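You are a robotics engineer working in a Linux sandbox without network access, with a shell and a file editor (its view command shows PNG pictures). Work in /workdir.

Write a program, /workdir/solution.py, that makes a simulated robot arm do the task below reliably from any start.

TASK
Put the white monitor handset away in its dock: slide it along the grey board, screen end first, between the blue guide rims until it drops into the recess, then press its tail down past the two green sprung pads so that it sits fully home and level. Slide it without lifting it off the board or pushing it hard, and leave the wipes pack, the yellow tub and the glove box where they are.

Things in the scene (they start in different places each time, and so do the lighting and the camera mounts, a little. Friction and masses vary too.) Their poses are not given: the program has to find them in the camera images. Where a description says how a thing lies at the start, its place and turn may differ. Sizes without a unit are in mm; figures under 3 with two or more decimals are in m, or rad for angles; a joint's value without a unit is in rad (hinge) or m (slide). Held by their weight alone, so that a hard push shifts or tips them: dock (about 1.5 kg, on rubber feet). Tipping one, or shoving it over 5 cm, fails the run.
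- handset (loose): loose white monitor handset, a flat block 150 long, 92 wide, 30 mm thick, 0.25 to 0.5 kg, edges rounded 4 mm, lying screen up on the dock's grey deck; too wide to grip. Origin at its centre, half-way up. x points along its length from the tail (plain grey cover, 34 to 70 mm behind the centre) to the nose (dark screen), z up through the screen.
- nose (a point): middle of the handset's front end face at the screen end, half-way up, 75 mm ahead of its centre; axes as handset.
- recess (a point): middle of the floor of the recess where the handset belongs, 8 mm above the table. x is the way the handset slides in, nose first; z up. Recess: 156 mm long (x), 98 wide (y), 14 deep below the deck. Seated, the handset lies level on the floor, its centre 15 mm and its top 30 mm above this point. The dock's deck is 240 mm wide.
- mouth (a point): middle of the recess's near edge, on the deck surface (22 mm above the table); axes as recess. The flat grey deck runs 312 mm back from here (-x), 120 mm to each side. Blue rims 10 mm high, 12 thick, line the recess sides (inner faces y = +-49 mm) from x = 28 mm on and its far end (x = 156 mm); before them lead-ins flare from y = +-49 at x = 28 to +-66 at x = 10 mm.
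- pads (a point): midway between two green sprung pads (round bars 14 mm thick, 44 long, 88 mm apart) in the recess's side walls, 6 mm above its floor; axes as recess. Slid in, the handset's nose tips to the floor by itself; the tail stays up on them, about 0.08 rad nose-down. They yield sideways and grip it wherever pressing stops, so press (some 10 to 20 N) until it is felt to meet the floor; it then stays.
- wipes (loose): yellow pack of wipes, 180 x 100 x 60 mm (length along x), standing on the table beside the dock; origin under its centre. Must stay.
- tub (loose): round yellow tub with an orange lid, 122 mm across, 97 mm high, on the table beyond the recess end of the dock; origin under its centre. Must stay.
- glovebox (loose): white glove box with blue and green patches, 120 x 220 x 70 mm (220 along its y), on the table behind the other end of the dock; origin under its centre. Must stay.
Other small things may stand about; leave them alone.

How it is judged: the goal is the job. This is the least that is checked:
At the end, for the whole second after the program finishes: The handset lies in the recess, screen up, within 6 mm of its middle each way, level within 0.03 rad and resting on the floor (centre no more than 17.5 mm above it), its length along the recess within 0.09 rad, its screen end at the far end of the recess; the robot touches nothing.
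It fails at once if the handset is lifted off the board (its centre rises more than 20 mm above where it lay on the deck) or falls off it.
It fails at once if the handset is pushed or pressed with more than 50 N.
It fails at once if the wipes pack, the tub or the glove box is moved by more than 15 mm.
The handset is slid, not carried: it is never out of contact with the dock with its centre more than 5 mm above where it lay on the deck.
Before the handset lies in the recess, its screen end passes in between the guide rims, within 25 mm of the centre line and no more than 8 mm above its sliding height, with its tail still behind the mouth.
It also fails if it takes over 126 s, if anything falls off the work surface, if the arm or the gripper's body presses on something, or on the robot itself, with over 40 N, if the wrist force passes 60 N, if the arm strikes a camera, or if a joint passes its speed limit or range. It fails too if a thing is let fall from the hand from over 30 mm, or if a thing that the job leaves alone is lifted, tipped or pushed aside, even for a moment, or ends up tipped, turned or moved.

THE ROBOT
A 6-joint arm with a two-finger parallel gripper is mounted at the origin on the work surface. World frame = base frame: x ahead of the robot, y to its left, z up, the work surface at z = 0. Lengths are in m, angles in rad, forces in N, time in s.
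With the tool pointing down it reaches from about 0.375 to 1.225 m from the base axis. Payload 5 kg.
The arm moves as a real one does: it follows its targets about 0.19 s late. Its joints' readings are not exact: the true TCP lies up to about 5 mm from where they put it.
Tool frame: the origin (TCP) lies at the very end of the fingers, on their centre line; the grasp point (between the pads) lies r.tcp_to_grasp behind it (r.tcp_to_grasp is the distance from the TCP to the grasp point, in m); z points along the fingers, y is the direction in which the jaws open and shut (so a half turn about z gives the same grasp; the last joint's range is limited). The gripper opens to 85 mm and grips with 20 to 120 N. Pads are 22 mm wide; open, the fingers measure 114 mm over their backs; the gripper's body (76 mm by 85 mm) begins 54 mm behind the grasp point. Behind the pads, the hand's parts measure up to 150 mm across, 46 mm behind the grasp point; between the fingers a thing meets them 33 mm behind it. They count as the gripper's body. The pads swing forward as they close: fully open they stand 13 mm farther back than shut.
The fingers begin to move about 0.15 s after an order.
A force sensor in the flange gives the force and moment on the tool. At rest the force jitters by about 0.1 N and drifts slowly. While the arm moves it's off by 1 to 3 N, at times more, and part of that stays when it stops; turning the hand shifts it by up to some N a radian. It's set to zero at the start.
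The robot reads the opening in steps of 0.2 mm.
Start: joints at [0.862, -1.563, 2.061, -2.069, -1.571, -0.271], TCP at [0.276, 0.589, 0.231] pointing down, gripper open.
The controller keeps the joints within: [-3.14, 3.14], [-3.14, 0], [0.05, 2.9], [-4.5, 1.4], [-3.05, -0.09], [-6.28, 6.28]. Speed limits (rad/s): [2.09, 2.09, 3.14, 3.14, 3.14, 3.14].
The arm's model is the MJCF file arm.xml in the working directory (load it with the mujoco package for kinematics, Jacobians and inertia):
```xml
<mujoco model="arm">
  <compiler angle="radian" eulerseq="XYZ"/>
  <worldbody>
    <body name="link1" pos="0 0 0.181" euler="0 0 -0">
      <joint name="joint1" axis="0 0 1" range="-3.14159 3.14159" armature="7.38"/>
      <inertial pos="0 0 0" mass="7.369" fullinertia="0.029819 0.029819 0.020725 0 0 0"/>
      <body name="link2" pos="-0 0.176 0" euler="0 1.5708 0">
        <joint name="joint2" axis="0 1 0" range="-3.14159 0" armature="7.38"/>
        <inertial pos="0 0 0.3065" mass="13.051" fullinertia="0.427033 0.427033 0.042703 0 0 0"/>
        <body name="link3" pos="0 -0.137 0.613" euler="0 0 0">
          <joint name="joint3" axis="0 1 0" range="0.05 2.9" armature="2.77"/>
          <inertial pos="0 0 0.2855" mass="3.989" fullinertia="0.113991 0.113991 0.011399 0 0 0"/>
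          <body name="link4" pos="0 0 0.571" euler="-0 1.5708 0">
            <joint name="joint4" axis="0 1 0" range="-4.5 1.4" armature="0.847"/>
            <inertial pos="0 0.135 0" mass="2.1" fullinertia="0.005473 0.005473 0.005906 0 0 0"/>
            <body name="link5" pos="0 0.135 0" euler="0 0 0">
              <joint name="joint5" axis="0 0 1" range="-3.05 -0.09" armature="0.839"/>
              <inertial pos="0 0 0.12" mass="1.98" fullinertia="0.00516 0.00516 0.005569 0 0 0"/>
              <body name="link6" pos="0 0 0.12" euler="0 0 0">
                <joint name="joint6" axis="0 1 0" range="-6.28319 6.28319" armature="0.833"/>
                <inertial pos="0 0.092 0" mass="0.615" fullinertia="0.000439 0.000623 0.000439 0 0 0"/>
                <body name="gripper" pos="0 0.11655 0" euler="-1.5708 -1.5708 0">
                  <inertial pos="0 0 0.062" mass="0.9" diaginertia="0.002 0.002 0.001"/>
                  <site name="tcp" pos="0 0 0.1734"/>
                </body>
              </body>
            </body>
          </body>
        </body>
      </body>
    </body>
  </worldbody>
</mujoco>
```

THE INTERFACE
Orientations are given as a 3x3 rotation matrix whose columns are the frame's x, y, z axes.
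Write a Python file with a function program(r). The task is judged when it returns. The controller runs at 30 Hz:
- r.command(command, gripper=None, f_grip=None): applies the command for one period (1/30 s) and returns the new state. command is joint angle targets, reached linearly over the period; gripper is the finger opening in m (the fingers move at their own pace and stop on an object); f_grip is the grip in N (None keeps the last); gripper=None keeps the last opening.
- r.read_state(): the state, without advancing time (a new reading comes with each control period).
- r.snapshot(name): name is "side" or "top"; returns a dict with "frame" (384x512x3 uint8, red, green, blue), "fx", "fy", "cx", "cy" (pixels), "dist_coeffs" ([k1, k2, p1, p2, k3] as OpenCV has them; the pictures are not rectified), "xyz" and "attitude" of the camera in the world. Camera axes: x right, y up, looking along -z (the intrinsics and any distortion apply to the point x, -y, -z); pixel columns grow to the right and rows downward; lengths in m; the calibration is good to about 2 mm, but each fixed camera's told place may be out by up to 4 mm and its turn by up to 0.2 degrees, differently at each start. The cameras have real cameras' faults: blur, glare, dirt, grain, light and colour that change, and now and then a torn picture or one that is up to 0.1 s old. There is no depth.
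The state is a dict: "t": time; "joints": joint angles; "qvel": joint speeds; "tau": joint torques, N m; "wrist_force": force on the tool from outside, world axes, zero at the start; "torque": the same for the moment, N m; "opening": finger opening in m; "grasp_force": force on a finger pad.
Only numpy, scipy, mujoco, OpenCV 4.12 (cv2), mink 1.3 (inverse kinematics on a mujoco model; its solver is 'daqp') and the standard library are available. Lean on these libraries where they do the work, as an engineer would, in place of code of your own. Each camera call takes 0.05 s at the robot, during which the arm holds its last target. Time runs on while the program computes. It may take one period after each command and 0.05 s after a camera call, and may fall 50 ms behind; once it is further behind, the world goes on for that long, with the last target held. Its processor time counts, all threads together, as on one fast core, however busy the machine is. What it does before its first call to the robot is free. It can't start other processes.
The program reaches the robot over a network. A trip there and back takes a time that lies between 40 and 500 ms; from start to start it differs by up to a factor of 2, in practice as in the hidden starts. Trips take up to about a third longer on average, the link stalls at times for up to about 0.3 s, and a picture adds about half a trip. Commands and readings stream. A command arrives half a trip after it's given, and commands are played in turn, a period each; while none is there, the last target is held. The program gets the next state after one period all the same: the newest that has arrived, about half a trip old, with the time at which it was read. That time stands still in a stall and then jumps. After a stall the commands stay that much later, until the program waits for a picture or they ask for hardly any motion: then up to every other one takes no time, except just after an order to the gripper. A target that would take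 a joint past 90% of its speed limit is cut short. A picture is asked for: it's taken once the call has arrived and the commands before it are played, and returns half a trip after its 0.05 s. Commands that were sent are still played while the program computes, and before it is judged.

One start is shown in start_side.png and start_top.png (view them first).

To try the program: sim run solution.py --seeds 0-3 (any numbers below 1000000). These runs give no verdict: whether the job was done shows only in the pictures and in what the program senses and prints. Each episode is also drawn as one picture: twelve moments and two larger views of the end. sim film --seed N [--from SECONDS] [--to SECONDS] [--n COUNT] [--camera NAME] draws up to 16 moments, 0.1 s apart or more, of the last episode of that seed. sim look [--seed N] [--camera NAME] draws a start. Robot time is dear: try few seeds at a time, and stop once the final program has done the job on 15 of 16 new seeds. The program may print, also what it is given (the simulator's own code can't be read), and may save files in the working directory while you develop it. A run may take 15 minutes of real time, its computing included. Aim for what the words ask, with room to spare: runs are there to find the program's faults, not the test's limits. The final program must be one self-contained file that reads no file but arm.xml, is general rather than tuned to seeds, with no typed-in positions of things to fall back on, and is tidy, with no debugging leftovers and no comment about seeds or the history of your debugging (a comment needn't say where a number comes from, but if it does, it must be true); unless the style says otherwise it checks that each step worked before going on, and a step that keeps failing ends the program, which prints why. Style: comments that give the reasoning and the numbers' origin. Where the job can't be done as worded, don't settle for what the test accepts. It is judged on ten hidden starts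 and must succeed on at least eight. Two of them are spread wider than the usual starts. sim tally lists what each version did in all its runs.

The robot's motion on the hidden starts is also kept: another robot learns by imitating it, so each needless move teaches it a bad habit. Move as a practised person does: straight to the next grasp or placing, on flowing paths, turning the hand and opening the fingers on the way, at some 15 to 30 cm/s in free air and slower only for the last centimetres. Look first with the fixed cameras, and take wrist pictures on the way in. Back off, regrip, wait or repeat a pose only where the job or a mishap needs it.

View /workdir/start_side.png

View /workdir/start_top.png

```bash
cd /workdir; ls -la; cat arm.xml | head -5; sim --help; sim run --help; sim look --help; sim film --help; nproc; python -c "import cv2,mink,scipy;print(cv2.__version__)"; python -c "import matplotlib"
```

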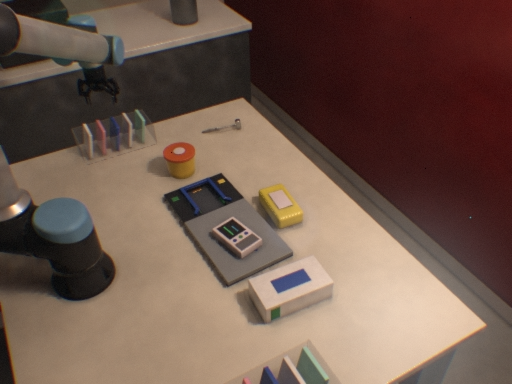

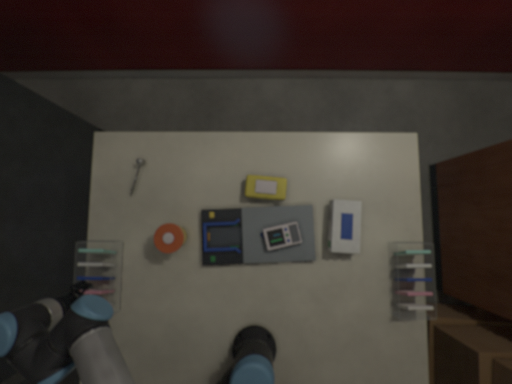

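```text
total 484
drwxr-xr-x  3 agent agent   4096 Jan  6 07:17 .
drwxr-xr-x 23 root  root    4096 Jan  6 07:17 ..
-rw-r--r--  1 agent agent   1916 Jan  1  1970 arm.xml
drwxr-xr-x  2 agent agent   4096 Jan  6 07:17 pics
-rw-r--r--  1 agent agent 268548 Jan  1  1970 start_side.png
-rw-r--r--  1 agent agent 206652 Jan  1  1970 start_top.png
<mujoco model="arm">
  <compiler angle="radian" eulerseq="XYZ"/>
  <worldbody>
    <body name="link1" pos="0 0 0.181" euler="0 0 -0">
      <joint name="joint1" axis="0 0 1" range="-3.14159 3.14159" armature="7.38"/>
usage: sim [-h] {run,look,film,tally} ...

positional arguments:
  {run,look,film,tally}

options:
  -h, --help            show this help message and exit
usage: sim run [-h] [--seeds SEEDS] [--film] program

positional arguments:
  program

options:
  -h, --help     show this help message and exit
  --seeds SEEDS
  --film
usage: sim look [-h] [--seed SEED] [--camera CAMERA]

options:
  -h, --help       show this help message and exit
  --seed SEED
  --camera CAMERA
usage: sim film [-h] [--seed SEED] [--from START] [--to STOP] [--n N]
                [--camera CAMERA]

options:
  -h, --help       show this help message and exit
  --seed SEED
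  --from START
  --to STOP
  --n N
  --camera CAMERA
4
4.12.0
Traceback (most recent call last):
  File "<string>", line 1, in <module>
    import matplotlib
ModuleNotFoundError: No module named 'matplotlib'
```

```bash
cd /workdir; mkdir -p data; cat > grab.py <<'E'
import pickle, numpy as np, time, os
def program(r):
    s=r.read_state(); print(s, r.tcp_to_grasp, [a for a in dir(r) if a[0]!='_'])
    out=[]
    for i in range(3):
        for n in ("top","side"):
            d=r.snapshot(n); out.append((n,d)); print(n, r.read_state()['t'])
    for n,d in out[:2]: print({k:v for k,v in d.items() if k!='frame'})
    k=len(os.listdir('data'))
    pickle.dump(out,open('data/g%03d_%d.pkl'%(k,int(abs(d['xyz'][0])*1e6)),'wb'))
E
sim run grab.py --seeds 0-3; ls data pics; sim look --seed 5; ls pics
```

```text
seed 0: ran (4.39 s)
  peaks (forces smoothed over 0.04 s; joint_speed as a share of its limit): {'wrist_N': 0.03, 'joint_speed': 0.0}
  printed:
    {'t': 0.0, 'joints': array([ 0.86199615, -1.56330198,  2.06120742, -2.06879878, -1.57080093,
           -0.27101004]), 'qvel': array([ 6.94718065e-04, -3.77219173e-04, -1.99593913e-03, -6.62967522e-05,
           -1.98424029e-03,  2.67684245e-04]), 'tau': array([ 1.29469407e-02, -4.21099447e+01, -4.13667754e+01, -4.11239757e+00,
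           -1.37557685e-02,  5.24002886e-03]), 'wrist_force': array([0., 0., 0.]), 'torque': array([-6.20789765e-05, -8.73471032e-04,  5.28371711e-04]), 'grasp_force': 0.0, 'opening': 0.085444} 0.0187 ['MotionError', 'command', 'read_state', 'snapshot', 'tcp_to_grasp']
    top 0.3583
    side 0.9083
    top 1.3833
    side 1.9167
    top 2.375
    side 2.9333
    {'fx': 267.2, 'fy': 267.2, 'cx': 259.84285714285716, 'cy': 192.64285714285714, 'dist_coeffs': array([-0.0207,  0.    ,  0.    ,  0.    ,  0.    ]), 'xyz': array([ 0.56131774, -0.03556694,  1.19112857]), 'attitude': array([[-0.00593004,  0.99683755, -0.07924482],
           [-0.99997988, -0.00573284,  0.00271569],
           [ 0.0022528 ,  0.07925933,  0.99685149]])}
    {'fx': 487.46666666666664, 'fy': 487.46666666666664, 'cx': 261.68666666666667, 'cy': 202.38, 'dist_coeffs': array([-0.0038,  0.    ,  0.    ,  0.    ,  0.    ]), 'xyz': array([ 0.00407555, -1.17640614,  1.15695545]), 'attitude': array([[ 0.87178673,  0.31015056, -0.37920249],
           [-0.48982365,  0.56417475, -0.66466506],
           [ 0.00779024,  0.76518853,  0.64375914]])}
seed 1: ran (4.55 s)
  peaks (forces smoothed over 0.04 s; joint_speed as a share of its limit): {'wrist_N': 0.03, 'joint_speed': 0.0}
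  printed:
    {'t': 0.0, 'joints': array([ 0.86200083, -1.56329769,  2.0612009 , -2.06880344, -1.57079961,
           -0.27099767]), 'qvel': array([-0.00024138,  0.00028267, -0.00179628,  0.00044075,  0.00062064,
            0.00144883]), 'tau': array([ 1.57909898e-02, -4.21271427e+01, -4.13602843e+01, -4.11044989e+00,
            7.36872574e-04,  1.22071712e-02]), 'wrist_force': array([0., 0., 0.]), 'torque': array([0.01012403, 0.00674896, 0.00381484]), 'grasp_force': 0.0, 'opening': 0.085444} 0.0187 ['MotionError', 'command', 'read_state', 'snapshot', 'tcp_to_grasp']
    top 0.375
    side 0.9417
    top 1.4833
    side 2.025
    top 2.5333
    side 3.0667
    {'fx': 267.2, 'fy': 267.2, 'cx': 259.84285714285716, 'cy': 192.64285714285714, 'dist_coeffs': array([-0.0207,  0.    ,  0.    ,  0.    ,  0.    ]), 'xyz': array([ 0.54628527, -0.02574936,  1.21377596]), 'attitude': array([[-2.01957358e-02,  9.95843144e-01, -8.88175969e-02],
           [-9.99795316e-01, -2.02231514e-02,  5.91273273e-04],
           [-1.20735627e-03,  8.88113586e-02,  9.96047732e-01]])}
    {'fx': 487.46666666666664, 'fy': 487.46666666666664, 'cx': 261.68666666666667, 'cy': 202.38, 'dist_coeffs': array([-0.0038,  0.    ,  0.    ,  0.    ,  0.    ]), 'xyz': array([ 0.00358645, -1.16186933,  1.17113345]), 'attitude': array([[ 0.85984599,  0.34508761, -0.3762704 ],
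           [-0.5101439 ,  0.55119611, -0.66025454],
           [-0.02044688,  0.75966926,  0.6499881 ]])}
seed 2: ran (3.73 s)
  peaks (forces smoothed over 0.04 s; joint_speed as a share of its limit): {'wrist_N': 0.03, 'joint_speed': 0.0}
  printed:
    {'t': 0.0, 'joints': array([ 0.86200712, -1.56329753,  2.06120391, -2.06879922, -1.5708047 ,
           -0.27099392]), 'qvel': array([-4.10193766e-04, -5.62502627e-04,  2.20500270e-04,  9.85505021e-04,
           -3.52790606e-05, -7.27684909e-04]), 'tau': array([ 1.29940554e-02, -4.21387033e+01, -4.13672879e+01, -4.11265903e+00,
           -1.25657282e-02, -9.45323132e-03]), 'wrist_force': array([0., 0., 0.]), 'torque': array([-0.00015542,  0.0014708 ,  0.00110912]), 'grasp_force': 0.0, 'opening': 0.085444} 0.0187 ['MotionError', 'command', 'read_state', 'snapshot', 'tcp_to_grasp']
    top 0.275
    side 0.6833
    top 1.05
    side 1.4833
    top 1.8833
    side 2.3
    {'fx': 267.2, 'fy': 267.2, 'cx': 259.84285714285716, 'cy': 192.64285714285714, 'dist_coeffs': array([-0.0207,  0.    ,  0.    ,  0.    ,  0.    ]), 'xyz': array([ 0.55596139, -0.0078376 ,  1.21685086]), 'attitude': array([[ 0.01490822,  0.99639519, -0.08351273],
           [-0.99953997,  0.01705718,  0.02507794],
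           [ 0.02641203,  0.08310044,  0.99619111]])}
    {'fx': 487.46666666666664, 'fy': 487.46666666666664, 'cx': 261.68666666666667, 'cy': 202.38, 'dist_coeffs': array([-0.0038,  0.    ,  0.    ,  0.    ,  0.    ]), 'xyz': array([-6.93408322e-04, -1.15917018e+00,  1.19253636e+00]), 'attitude': array([[ 0.86351385,  0.32575469, -0.38500352],
           [-0.50423459,  0.57212681, -0.64685268],
           [ 0.00955553,  0.75269834,  0.65829621]])}
seed 3: ran (4.18 s)
  peaks (forces smoothed over 0.04 s; joint_speed as a share of its limit): {'wrist_N': 0.03, 'joint_speed': 0.0}
  printed:
    {'t': 0.0, 'joints': array([ 0.86200258, -1.56329838,  2.06119924, -2.06879975, -1.57079332,
           -0.27100014]), 'qvel': array([-0.00063312,  0.0007204 , -0.00049218,  0.00125497, -0.00112294,
           -0.00040979]), 'tau': array([ 2.01718330e-03, -4.21581264e+01, -4.13702426e+01, -4.09794522e+00,
           -6.37687010e-03, -1.88678152e-03]), 'wrist_force': array([0., 0., 0.]), 'torque': array([-0.00797008,  0.00124833,  0.0060758 ]), 'grasp_force': 0.0, 'opening': 0.085444} 0.0187 ['MotionError', 'command', 'read_state', 'snapshot', 'tcp_to_grasp']
    top 0.3583
    side 0.825
    top 1.2583
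    side 1.8
    top 2.25
    side 2.7083
    {'fx': 267.2, 'fy': 267.2, 'cx': 259.84285714285716, 'cy': 192.64285714285714, 'dist_coeffs': array([-0.0207,  0.    ,  0.    ,  0.    ,  0.    ]), 'xyz': array([ 0.56922382, -0.02476036,  1.21818311]), 'attitude': array([[ 0.02333084,  0.99826315, -0.05409572],
           [-0.9996781 ,  0.02275593, -0.01121933],
           [-0.00996884,  0.05434007,  0.99847272]])}
    {'fx': 487.46666666666664, 'fy': 487.46666666666664, 'cx': 261.68666666666667, 'cy': 202.38, 'dist_coeffs': array([-0.0038,  0.    ,  0.    ,  0.    ,  0.    ]), 'xyz': array([-0.01633336, -1.15446903,  1.15670763]), 'attitude': array([[ 0.864748  ,  0.3182827 , -0.38846753],
           [-0.50211695,  0.56252233, -0.65684641],
           [ 0.00945882,  0.76306275,  0.64625519]])}
4 run
data:
g000_693.pkl
g001_16333.pkl
g002_4075.pkl
g003_3586.pkl

pics:
picture: /workdir/pics/look_1.png
look_1.png
```

```bash
cd /workdir; sim run grab.py --seeds 4-15 | grep -E "^seed|run"; cat > view.py <<'E'
import pickle,glob,cv2,numpy as np,sys
def proj(d,P):
    p=(P-d['xyz'])@d['attitude']; x=p[...,0]/-p[...,2]; y=p[...,1]/p[...,2]
    k=1+d['dist_coeffs'][0]*(x*x+y*y)
    return np.stack([d['fx']*x*k+d['cx'],d['fy']*y*k+d['cy']],-1)
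fs=sorted(glob.glob('data/g*.pkl'))
def ortho(d,z):
    xs=np.arange(0.80,0.35,-0.001); ys=np.arange(0.38,-0.38,-0.001)
    X,Y=np.meshgrid(xs,ys,indexing='ij'); uv=proj(d,np.stack([X,Y,X*0+z],-1)).astype('f4')
    return cv2.remap(d['frame'],uv[...,0],uv[...,1],cv2.INTER_CUBIC)
for b in range(4):
    rows=[]
    for f in fs[4*b:4*b+4]:
        o=pickle.load(open(f,'rb'))
        rows.append(np.hstack([ortho(o[0][1],.022),ortho(o[1][1],.022)]))
    cv2.imwrite('o%d.png'%b,np.vstack(rows)[...,::-1])
E
python view.py
```

View /workdir/o0.png

View /workdir/o1.png

View /workdir/o2.png

View /workdir/pics/look_1.png

```text
seed 4: ran (3.78 s)
seed 5: ran (4.98 s)
seed 6: ran (4.53 s)
seed 7: ran (4.73 s)
seed 8: ran (3.94 s)
seed 9: ran (4.56 s)
seed 10: ran (3.69 s)
seed 11: ran (3.68 s)
seed 12: ran (3.4 s)
seed 13: ran (3.43 s)
seed 14: ran (3.76 s)
seed 15: ran (5.08 s)
12 run
```

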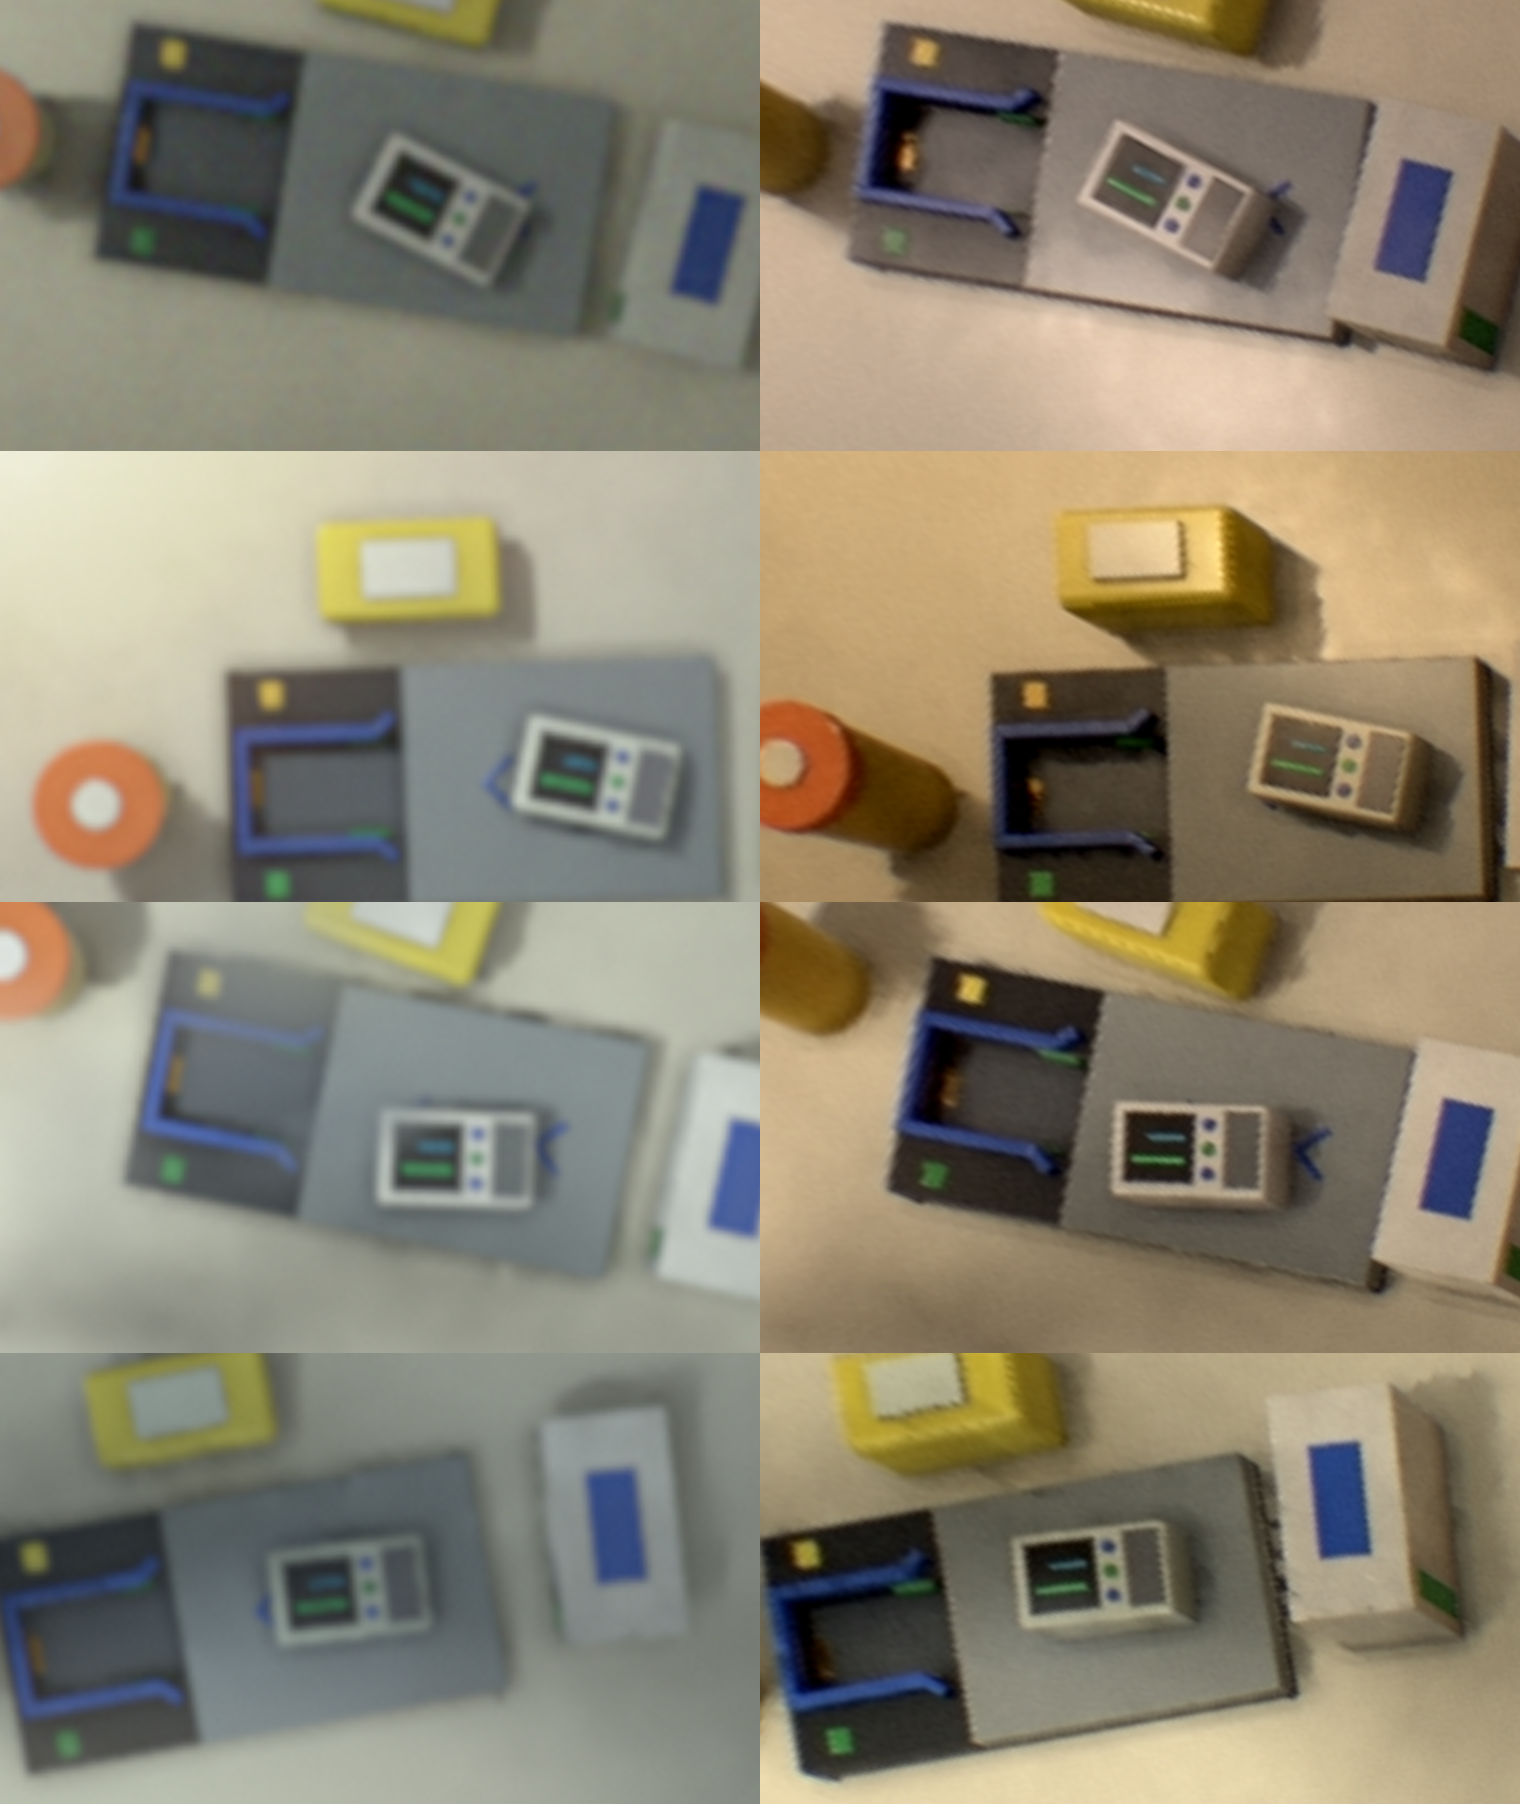

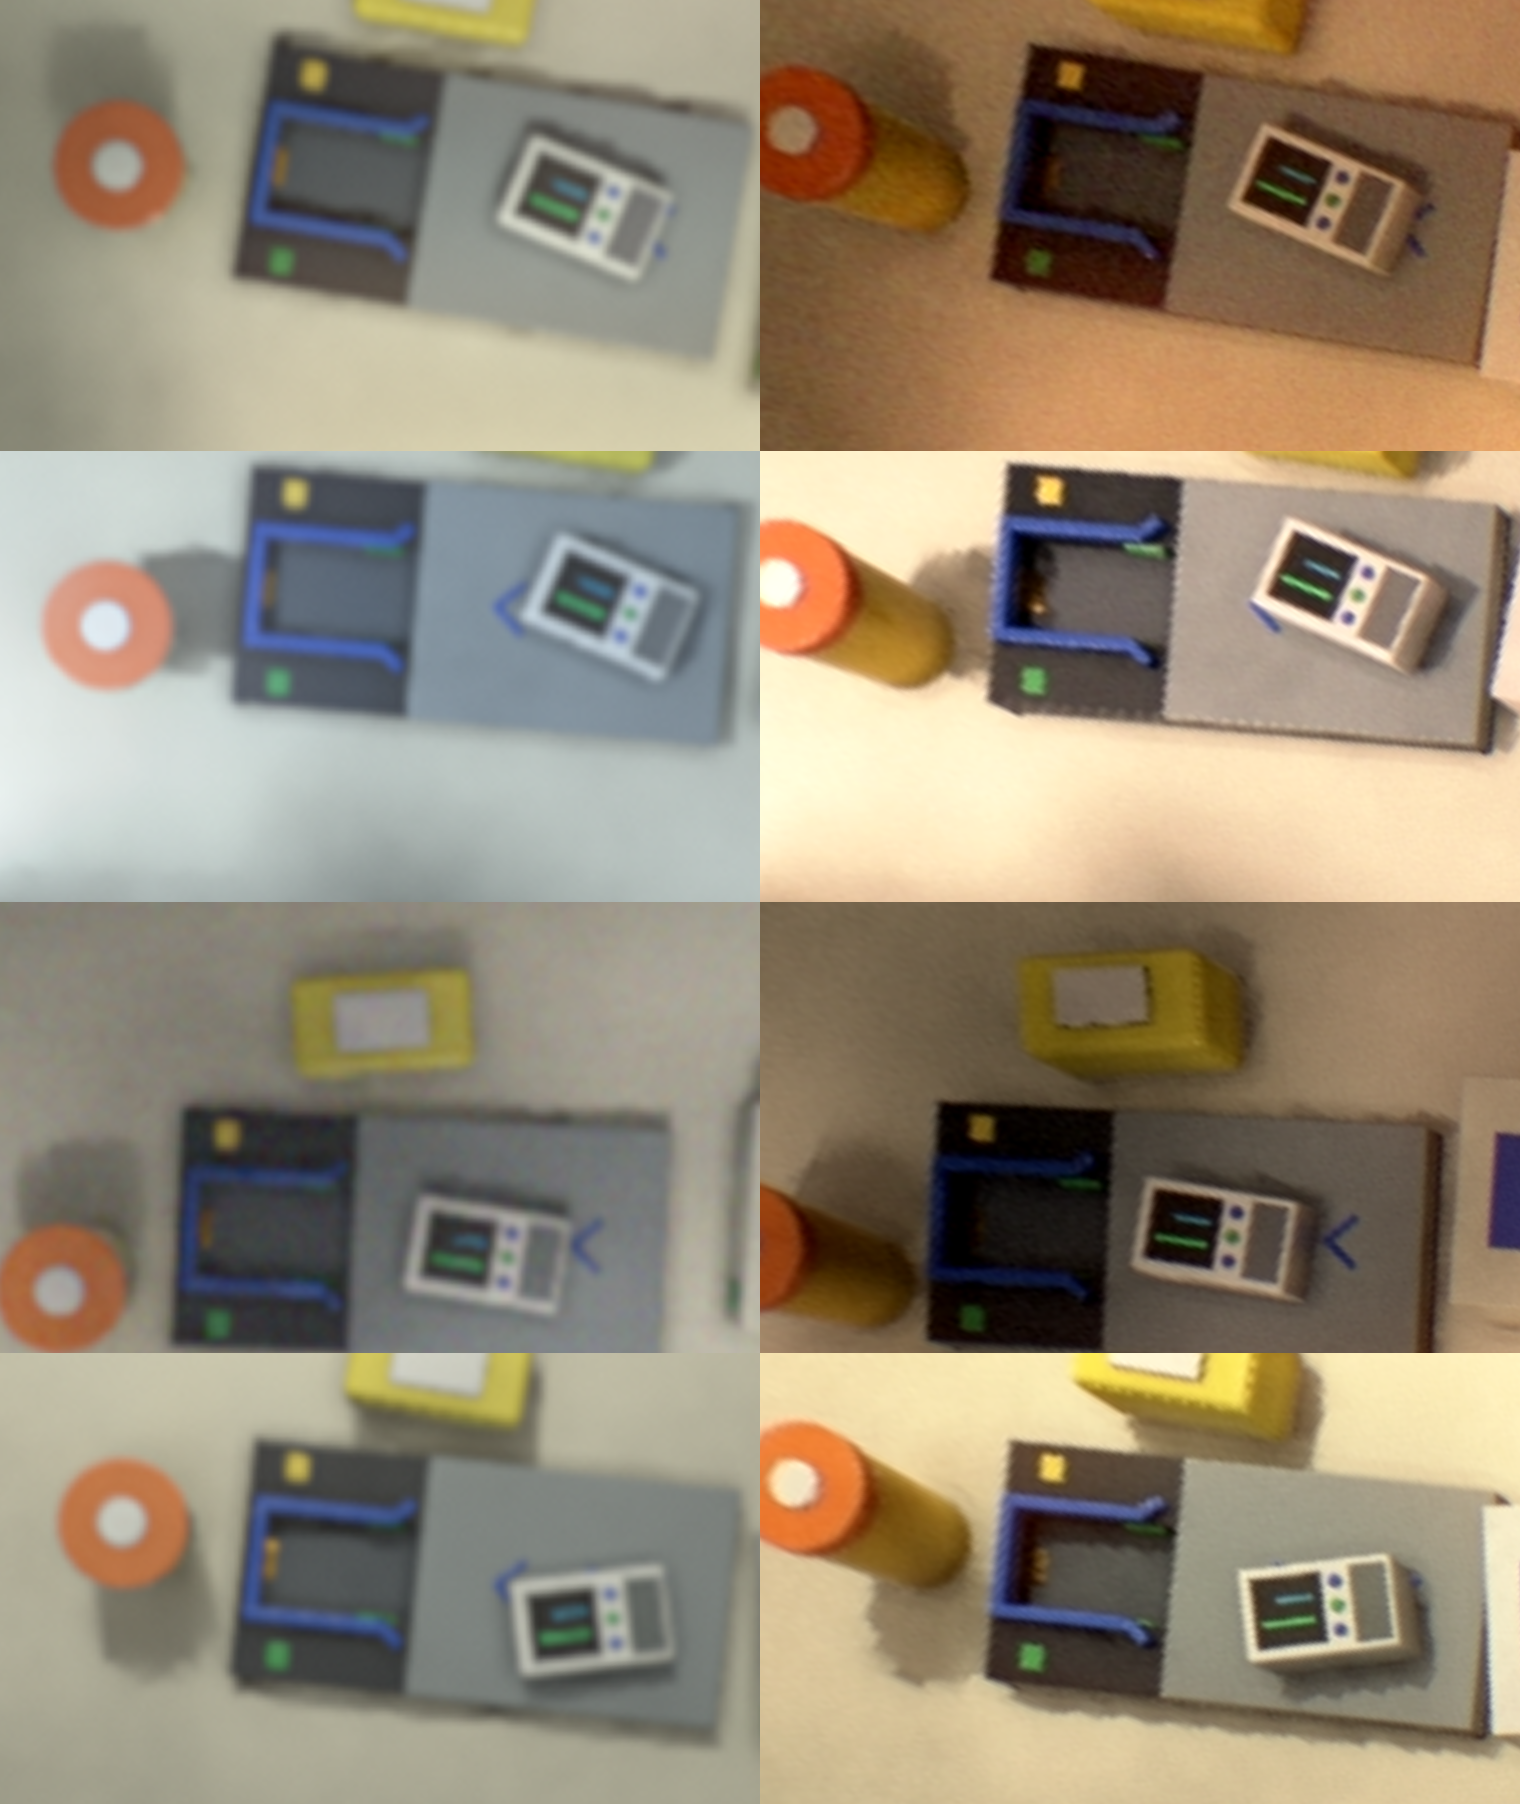

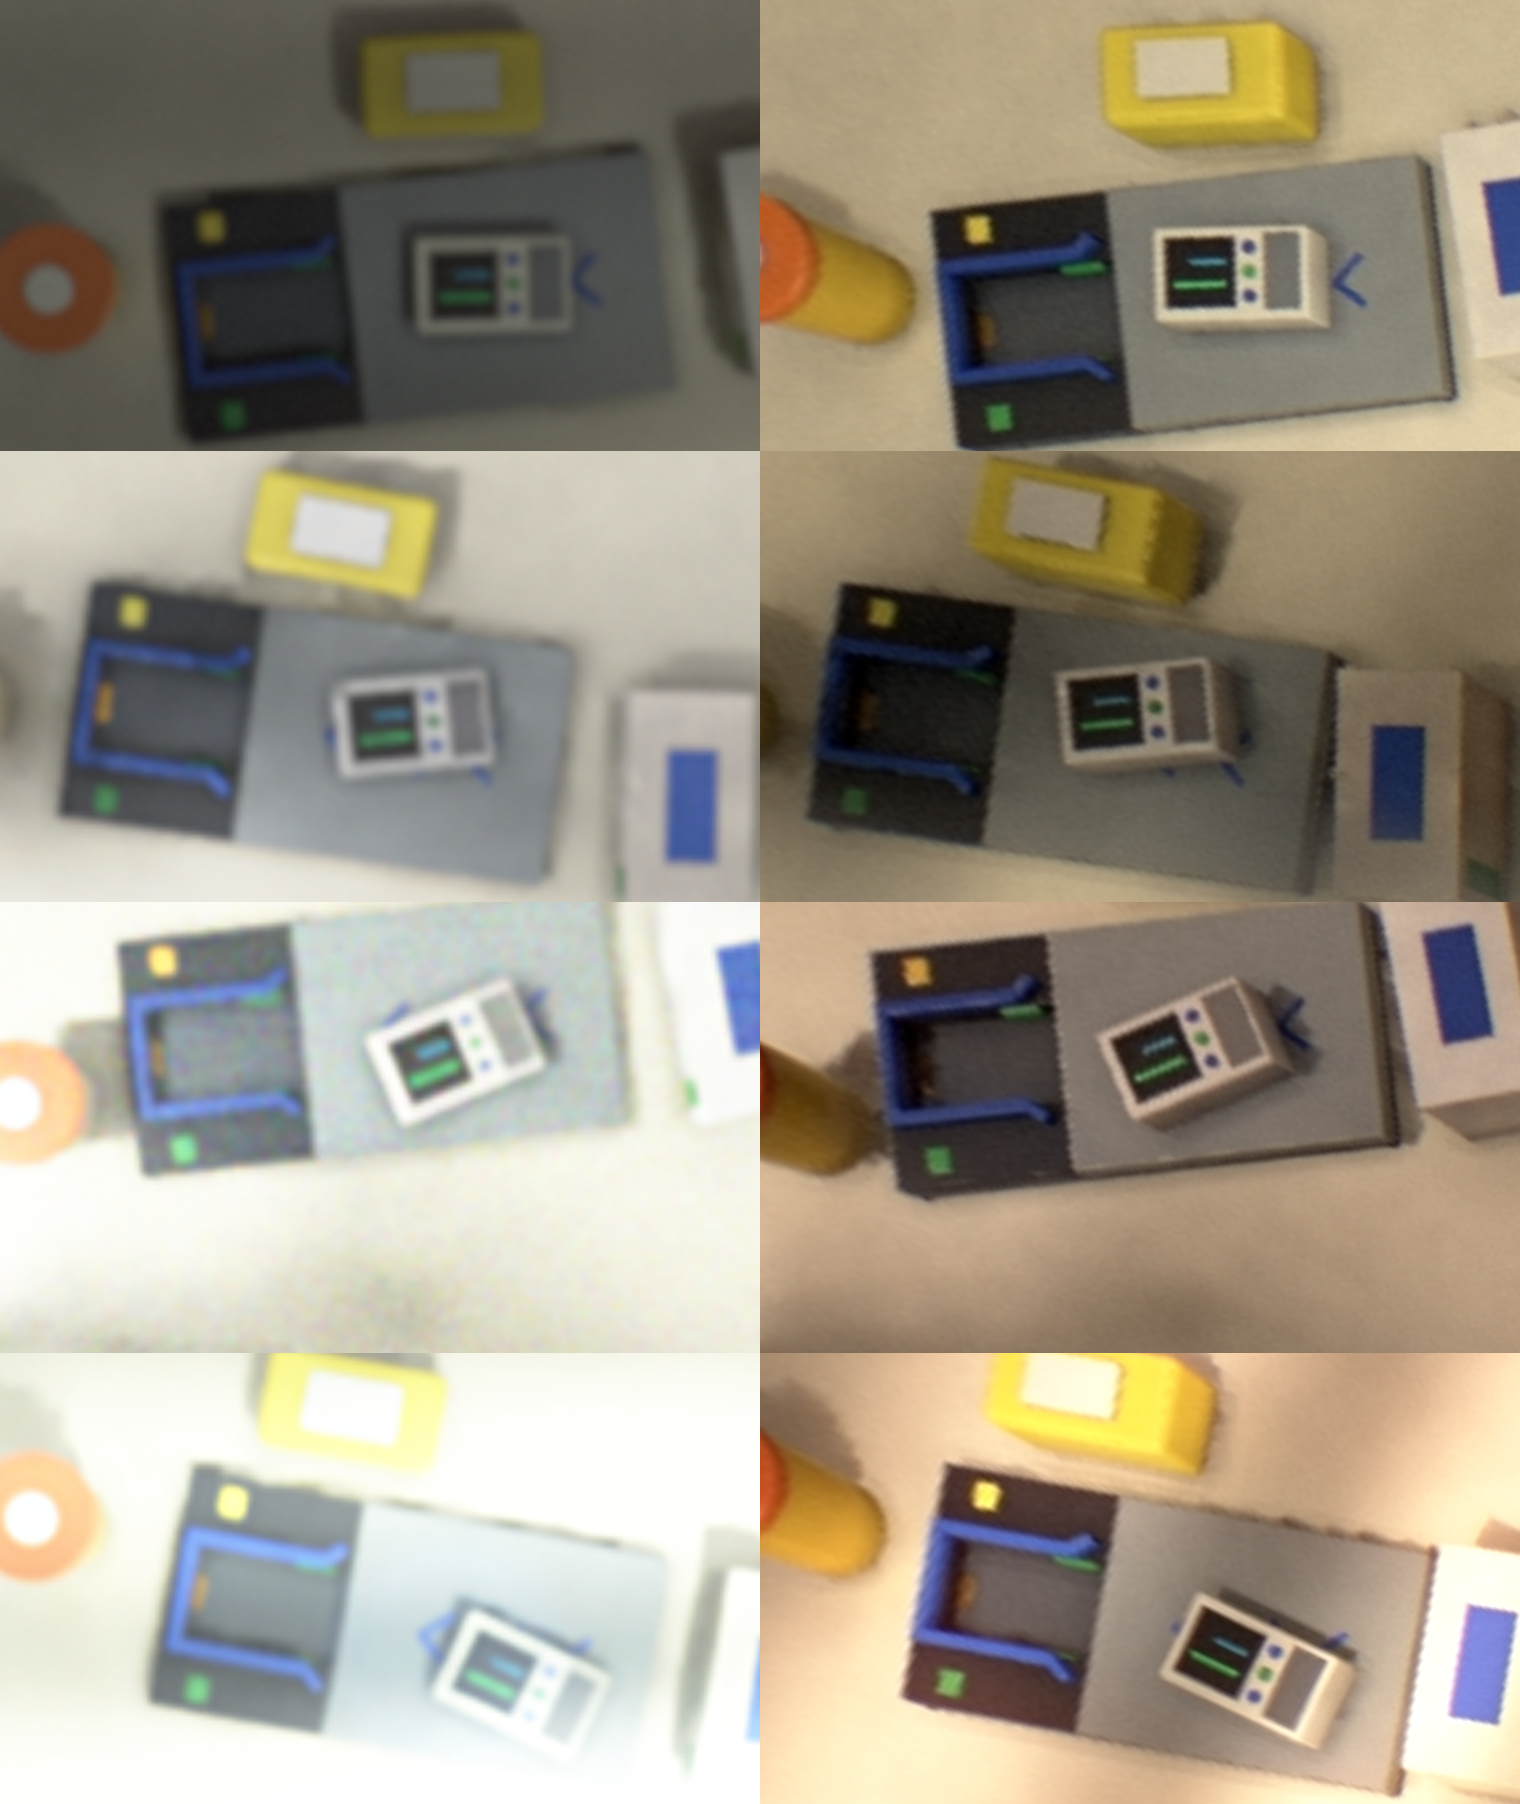

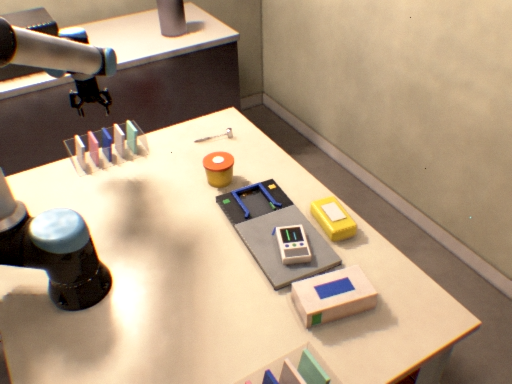

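```bash
cd /workdir; cat > vis.py <<'E'
import cv2, numpy as np
from scipy.optimize import least_squares
cv2.setNumThreads(1)
DECK_Z=0.022; TOP_Z=0.052
def rot(a):
    c,s=np.cos(a),np.sin(a); return np.array([[c,-s],[s,c]])
def project(shot,P):
    p=(P-shot['xyz'])@shot['attitude']; x=-p[...,0]/p[...,2]; y=p[...,1]/p[...,2]
    k=1+shot['dist_coeffs'][0]*(x*x+y*y)
    return shot['fx']*x*k+shot['cx'],shot['fy']*y*k+shot['cy']
def sample(shot,pose,xy,z):
    w=xy@rot(pose[2]).T+pose[:2]
    u,v=project(shot,np.dstack([w,np.broadcast_to(z,w.shape[:2])]))
    return cv2.remap(shot['frame'].astype('f4'),u.astype('f4'),v.astype('f4'),cv2.INTER_LINEAR,borderMode=cv2.BORDER_REPLICATE)
def grid(x0,x1,y0,y1,step):
    return np.dstack(np.meshgrid(np.arange(x0,x1+step/2,step),np.arange(y0,y1+step/2,step)))
def box(x0,x1,y0,y1): return [(x0,y0),(x1,y0),(x1,y1),(x0,y1)]
class Pattern:
    def __init__(s,ext,z,parts):
        s.z=z;s.ext=ext
        x0,x1,y0,y1=ext
        lab=np.zeros((2*(y1-y0)+1,2*(x1-x0)+1),np.uint8)
        for i,(c,polys) in enumerate(parts):
            for p in polys: cv2.fillPoly(lab,[np.int32(np.round((np.array(p)-(x0,y0))*2))],i)
        s.layers=np.dstack([cv2.GaussianBlur((lab==i).astype('f4'),(0,0),6) for i in range(len(parts))])
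        s.pic=(s.layers@np.array([c for c,_ in parts],'f4'))[::8,::8].copy()
        s.xy=grid(*ext,2)/1000
        L=s.layers[::4,::4].reshape(-1,len(parts)); xy=s.xy.reshape(-1,2)
        s.Q=np.linalg.qr(np.c_[L,xy])[0]
        s.Q0=np.linalg.qr(np.c_[np.ones(len(xy)),xy])[0]
    def search(s,shot,frame,area,angles):
        best=(-1,None); mid=np.array([area[0]+area[1],area[2]+area[3]])/2
        c=frame[:2]+rot(frame[2])@mid; R=np.hypot(area[1]-area[0],area[3]-area[2])/2
        for a in angles:
            g=grid(-R+s.ext[0]/1e3,R+s.ext[1]/1e3,-R+s.ext[2]/1e3,R+s.ext[3]/1e3,.004)
            im=sample(shot,np.r_[c,frame[2]+a],g,s.z)
            m=cv2.matchTemplate(im,s.pic,cv2.TM_CCOEFF_NORMED)
            _,v,_,l=cv2.minMaxLoc(m)
            if v>best[0]: best=(v,np.r_[c+rot(frame[2]+a)@(np.array(l)*.004-R),frame[2]+a])
        return best
    def refine(s,shot,pose):
        def res(d):
            im=sample(shot,pose+d*[1e-3,1e-3,1e-2],s.xy,s.z).reshape(-1,3)
            return ((im-s.Q@(s.Q.T@im))/np.linalg.norm(im-s.Q0@(s.Q0.T@im))).ravel()
        jac=lambda d: np.stack([(res(d+e)-res(d-e)) for e in np.eye(3)*.5],1)
        o=least_squares(res,np.zeros(3),jac,method='lm',max_nfev=12,xtol=1e-2)
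        return pose+o.x*[1e-3,1e-3,1e-2],1-2*o.cost
rim=[(10,66),(28,49),(156,49),(156,0),(168,0),(168,61),(33,61),(18,75)]
DOCK=Pattern((-28,164,-112,112),0.024,[((45,45,50),[]),((125,130,135),[box(-28,0,-112,112)]),((70,72,80),[box(0,156,-49,49)]),
  ((45,70,160),[rim,[(x,-y) for x,y in rim]]),((200,180,70),[box(115,137,-104,-82)]),((60,130,70),[box(115,137,82,104)])])
HAND=Pattern((-76,76,-48,48),TOP_Z,[((110,110,115),[]),((220,220,215),[box(-75,75,-46,46)]),((40,42,45),[box(-5,65,-36,36)]),((120,120,125),[box(-70,-34,-38,38)]),
  ((60,170,90),[box(5,55,11,17)]),((60,130,160),[box(2,36,-12,-8)]),((60,80,170),[box(-25,-13,18,30),box(-25,-13,-30,-18)]),((60,150,80),[box(-25,-13,-6,6)])])
E
cat > t1.py <<'E'
from vis import *
import pickle,glob,time
np.set_printoptions(precision=1,suppress=True,linewidth=200)
acc={}
for f in sorted(glob.glob('data/g*.pkl')):
    o=pickle.load(open(f,'rb')); t=time.process_time()
    v,d0=DOCK.search(o[0][1],np.array([0.6,0.05,np.pi/2]),(-.2,.2,-.2,.2),np.arange(-.6,.61,.1))
    d0,_=DOCK.refine(o[0][1],d0)
    v2,h0=HAND.search(o[0][1],d0,(-.3,0,-.1,.1),np.arange(-.8,.81,.1))
    print(f,round(v,2),round(v2,2),time.process_time()-t)
    for n,s in o[:4]:
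        d,q=DOCK.refine(s,d0); h,q2=HAND.refine(s,h0)
        rel=np.r_[rot(-d[2])@(h[:2]-d[:2]),h[2]-d[2]]
        print('  ',n,d*1e3,rel*1e3,round(q,2),round(q2,2))
        for k,p,g,z in(('d',d,grid(-.33,.19,-.14,.14,.0005),.022),('h',h,grid(-.09,.09,-.06,.06,.00025),.052)):
            acc.setdefault((k,n),[]).append(sample(s,p,g,z))
for k in 'dh':
    cv2.imwrite('avg_%s.png'%k,np.vstack([np.mean(acc[k,n],0) for n in('top','side')])[...,::-1]*1.2)
E
OMP_NUM_THREADS=1 python t1.py
```

View /workdir/avg_d.png

View /workdir/avg_h.png

```text
data/g000_693.pkl 0.86 0.86 0.28307089500000004
   top [ 633.    94.6 1414.6] [-159.7   19.  -320.1] 0.83 0.88
   side [ 631.3   94.9 1448.6] [-153.    23.1 -351.3] 0.39 0.92
   top [ 633.    94.6 1414.3] [-159.6   18.9 -317.9] 0.83 0.88
   side [ 631.5   95.  1447.5] [-153.2   23.  -349. ] 0.39 0.92
data/g001_16333.pkl 0.86 0.84 0.2735061470000002
   top [ 467.3  -23.9 1611.9] [-189.6   -1.7 -247.2] 0.79 0.89
   side [ 469.5  -28.4 1614.7] [-187.     1.6 -252. ] 0.47 0.87
   top [ 467.3  -23.9 1611.9] [-189.6   -1.6 -249.3] 0.79 0.89
   side [ 469.6  -28.5 1614.8] [-187.     1.7 -253.2] 0.48 0.87
data/g002_4075.pkl 0.65 0.83 0.26735047199999995
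   top [ 600.    61.6 1370.8] [-146.1   27.1  163.5] 0.73 0.88
   side [ 598.    58.5 1390.3] [-145.8   33.5  140.6] 0.68 0.93
   top [ 600.    61.6 1370.8] [-146.1   27.2  163.2] 0.73 0.88
   side [ 598.    58.5 1390.3] [-145.8   33.5  140.6] 0.68 0.93
data/g003_3586.pkl 0.76 0.85 0.2369395110000001
   top [ 526.5  201.2 1755. ] [-176.2   -4.3  -74.8] 0.85 0.89
   side [ 531.7  189.2 1752.9] [-175.7   -1.4  -81.1] 0.73 0.91
   top [ 526.5  201.2 1755. ] [-176.2   -4.3  -75.1] 0.85 0.89
   side [ 531.7  189.2 1753. ] [-175.7   -1.4  -79.5] 0.73 0.91
data/g004_19312.pkl 0.89 0.84 0.2649951699999997
   top [ 610.8  -45.1 1406. ] [-157.7   -6.2 -235.3] 0.85 0.88
   side [ 611.3  -44.1 1410.6] [-157.6   -5.  -240.5] 0.79 0.91
   top [ 611.   -45.  1406.6] [-157.8   -6.  -236.2] 0.84 0.87
   side [ 611.4  -44.1 1411.6] [-157.6   -4.7 -241.2] 0.8 0.91
data/g005_12288.pkl 0.92 0.84 0.24396194799999993
   top [ 653.2  -35.5 1490.1] [-191.4   -4.5 -330.6] 0.9 0.88
   side [ 658.1  -32.1 1500.3] [-192.8   -0.7 -341.1] 0.64 0.92
   top [ 653.2  -35.5 1490.1] [-191.4   -4.5 -331. ] 0.9 0.88
   side [ 658.   -32.2 1500.3] [-192.8   -0.7 -341. ] 0.63 0.91
data/g006_5048.pkl 0.89 0.87 0.26662378500000017
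   top [ 467.4   28.1 1530.3] [-135.4   11.  -128.6] 0.86 0.89
   side [ 475.4   32.  1529.8] [-134.7   14.3 -136.4] 0.84 0.92
   top [ 467.8   28.1 1533. ] [-135.3   11.8 -131.7] 0.85 0.89
   side [ 475.3   32.  1529.6] [-134.7   14.2 -136.2] 0.85 0.91
data/g007_13875.pkl 0.89 0.86 0.22548509800000005
   top [ 579.8  -36.2 1472.2] [-176.4   28.9  214.4] 0.83 0.89
   side [ 580.8  -31.8 1475.6] [-176.5   32.5  208.9] 0.68 0.93
   top [ 579.8  -36.2 1472.2] [-176.4   28.9  213.1] 0.83 0.89
   side [ 580.8  -31.9 1476. ] [-176.3   32.6  208.6] 0.69 0.93
data/g008_19227.pkl 0.91 0.9 0.240937293
   top [ 494.8   29.4 1692.2] [-142.8   -5.3 -100.4] 0.86 0.88
   side [ 494.9   21.7 1696.5] [-141.    -2.5 -109.1] 0.82 0.91
   top [ 494.3   29.3 1689.7] [-142.7   -5.9  -98. ] 0.86 0.88
   side [ 495.    21.7 1696.6] [-140.9   -2.4 -109.2] 0.82 0.91
data/g009_21304.pkl 0.81 0.88 0.23789309600000053
   top [ 528.   132.2 1433.3] [-164.2  -24.2  236.4] 0.82 0.89
   side [ 529.1  140.4 1441.8] [-164.7  -20.8  220.4] 0.79 0.93
   top [ 528.1  132.2 1433.3] [-164.2  -24.2  236.5] 0.82 0.89
   side [ 529.4  140.7 1445.3] [-165.1  -19.9  216.7] 0.78 0.93
data/g010_17560.pkl 0.91 0.86 0.23437216800000016
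   top [ 662.4   78.4 1686.7] [-151.7   30.6  283.4] 0.86 0.85
   side [ 654.5   81.9 1698.9] [-151.5   34.6  271.3] 0.67 0.93
   top [ 662.4   78.4 1686.7] [-151.7   30.7  283.7] 0.86 0.84
   side [ 654.6   82.  1699.6] [-151.6   34.8  269.9] 0.67 0.93
data/g011_10111.pkl 0.82 0.84 0.22042922800000042
   top [ 534.1   37.5 1388.8] [-185.4   32.  -266.8] 0.82 0.82
   side [ 541.8   43.3 1391.4] [-186.5   34.3 -271.6] 0.8 0.9
   top [ 533.7   38.1 1387.2] [-185.9   31.1 -262.6] 0.86 0.74
   side [ 541.7   43.1 1391.3] [-186.3   34.2 -271.3] 0.8 0.89
data/g012_12227.pkl 0.9 0.86 0.25444286100000113
   top [ 634.   171.1 1447.7] [-173.2  -16.5 -277.8] 0.85 0.88
   side [ 628.7  173.4 1460.2] [-172.1  -12.9 -281.9] 0.82 0.91
   top [ 634.   171.1 1447.8] [-173.2  -16.5 -277.4] 0.85 0.88
   side [ 628.6  173.3 1459.7] [-172.1  -12.9 -282.8] 0.82 0.91
data/g013_9393.pkl 0.85 0.86 0.2193985430000005
   top [ 684.7   82.8 1484.6] [-190.3   35.  -361.7] 0.85 0.89
   side [ 680.8   81.2 1489.4] [-189.3   38.4 -367.9] 0.64 0.93
   top [ 684.6   82.8 1483.4] [-190.5   34.8 -360.5] 0.86 0.89
   side [ 680.8   81.3 1489. ] [-189.3   38.2 -367.7] 0.64 0.93
data/g014_4417.pkl 0.91 0.86 0.2261240709999992
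   top [ 564.5   15.9 1722.8] [-156.1    4.8  144.9] 0.86 0.89
   side [ 568.3   10.7 1729.3] [-154.6    9.8  137.9] 0.71 0.93
   top [ 564.7   16.1 1725.9] [-156.3    5.6  141.8] 0.84 0.88
   side [ 568.4   10.7 1729.8] [-154.7   10.   137. ] 0.7 0.93
data/g015_998.pkl 0.92 0.89 0.24032005699999992
   top [ 551.5  181.8 1397. ] [-160.4  -23.  -116. ] 0.88 0.89
   side [ 551.8  176.7 1394.1] [-158.7  -20.9 -115.3] 0.72 0.92
   top [ 551.4  181.8 1396.7] [-160.4  -23.1 -115.6] 0.88 0.89
   side [ 551.9  176.5 1394.9] [-158.6  -20.7 -116.2] 0.72 0.92
[ WARN:0@17.632] global loadsave.cpp:1063 imwrite_ Unsupported depth image for selected encoder is fallbacked to CV_8U.
```

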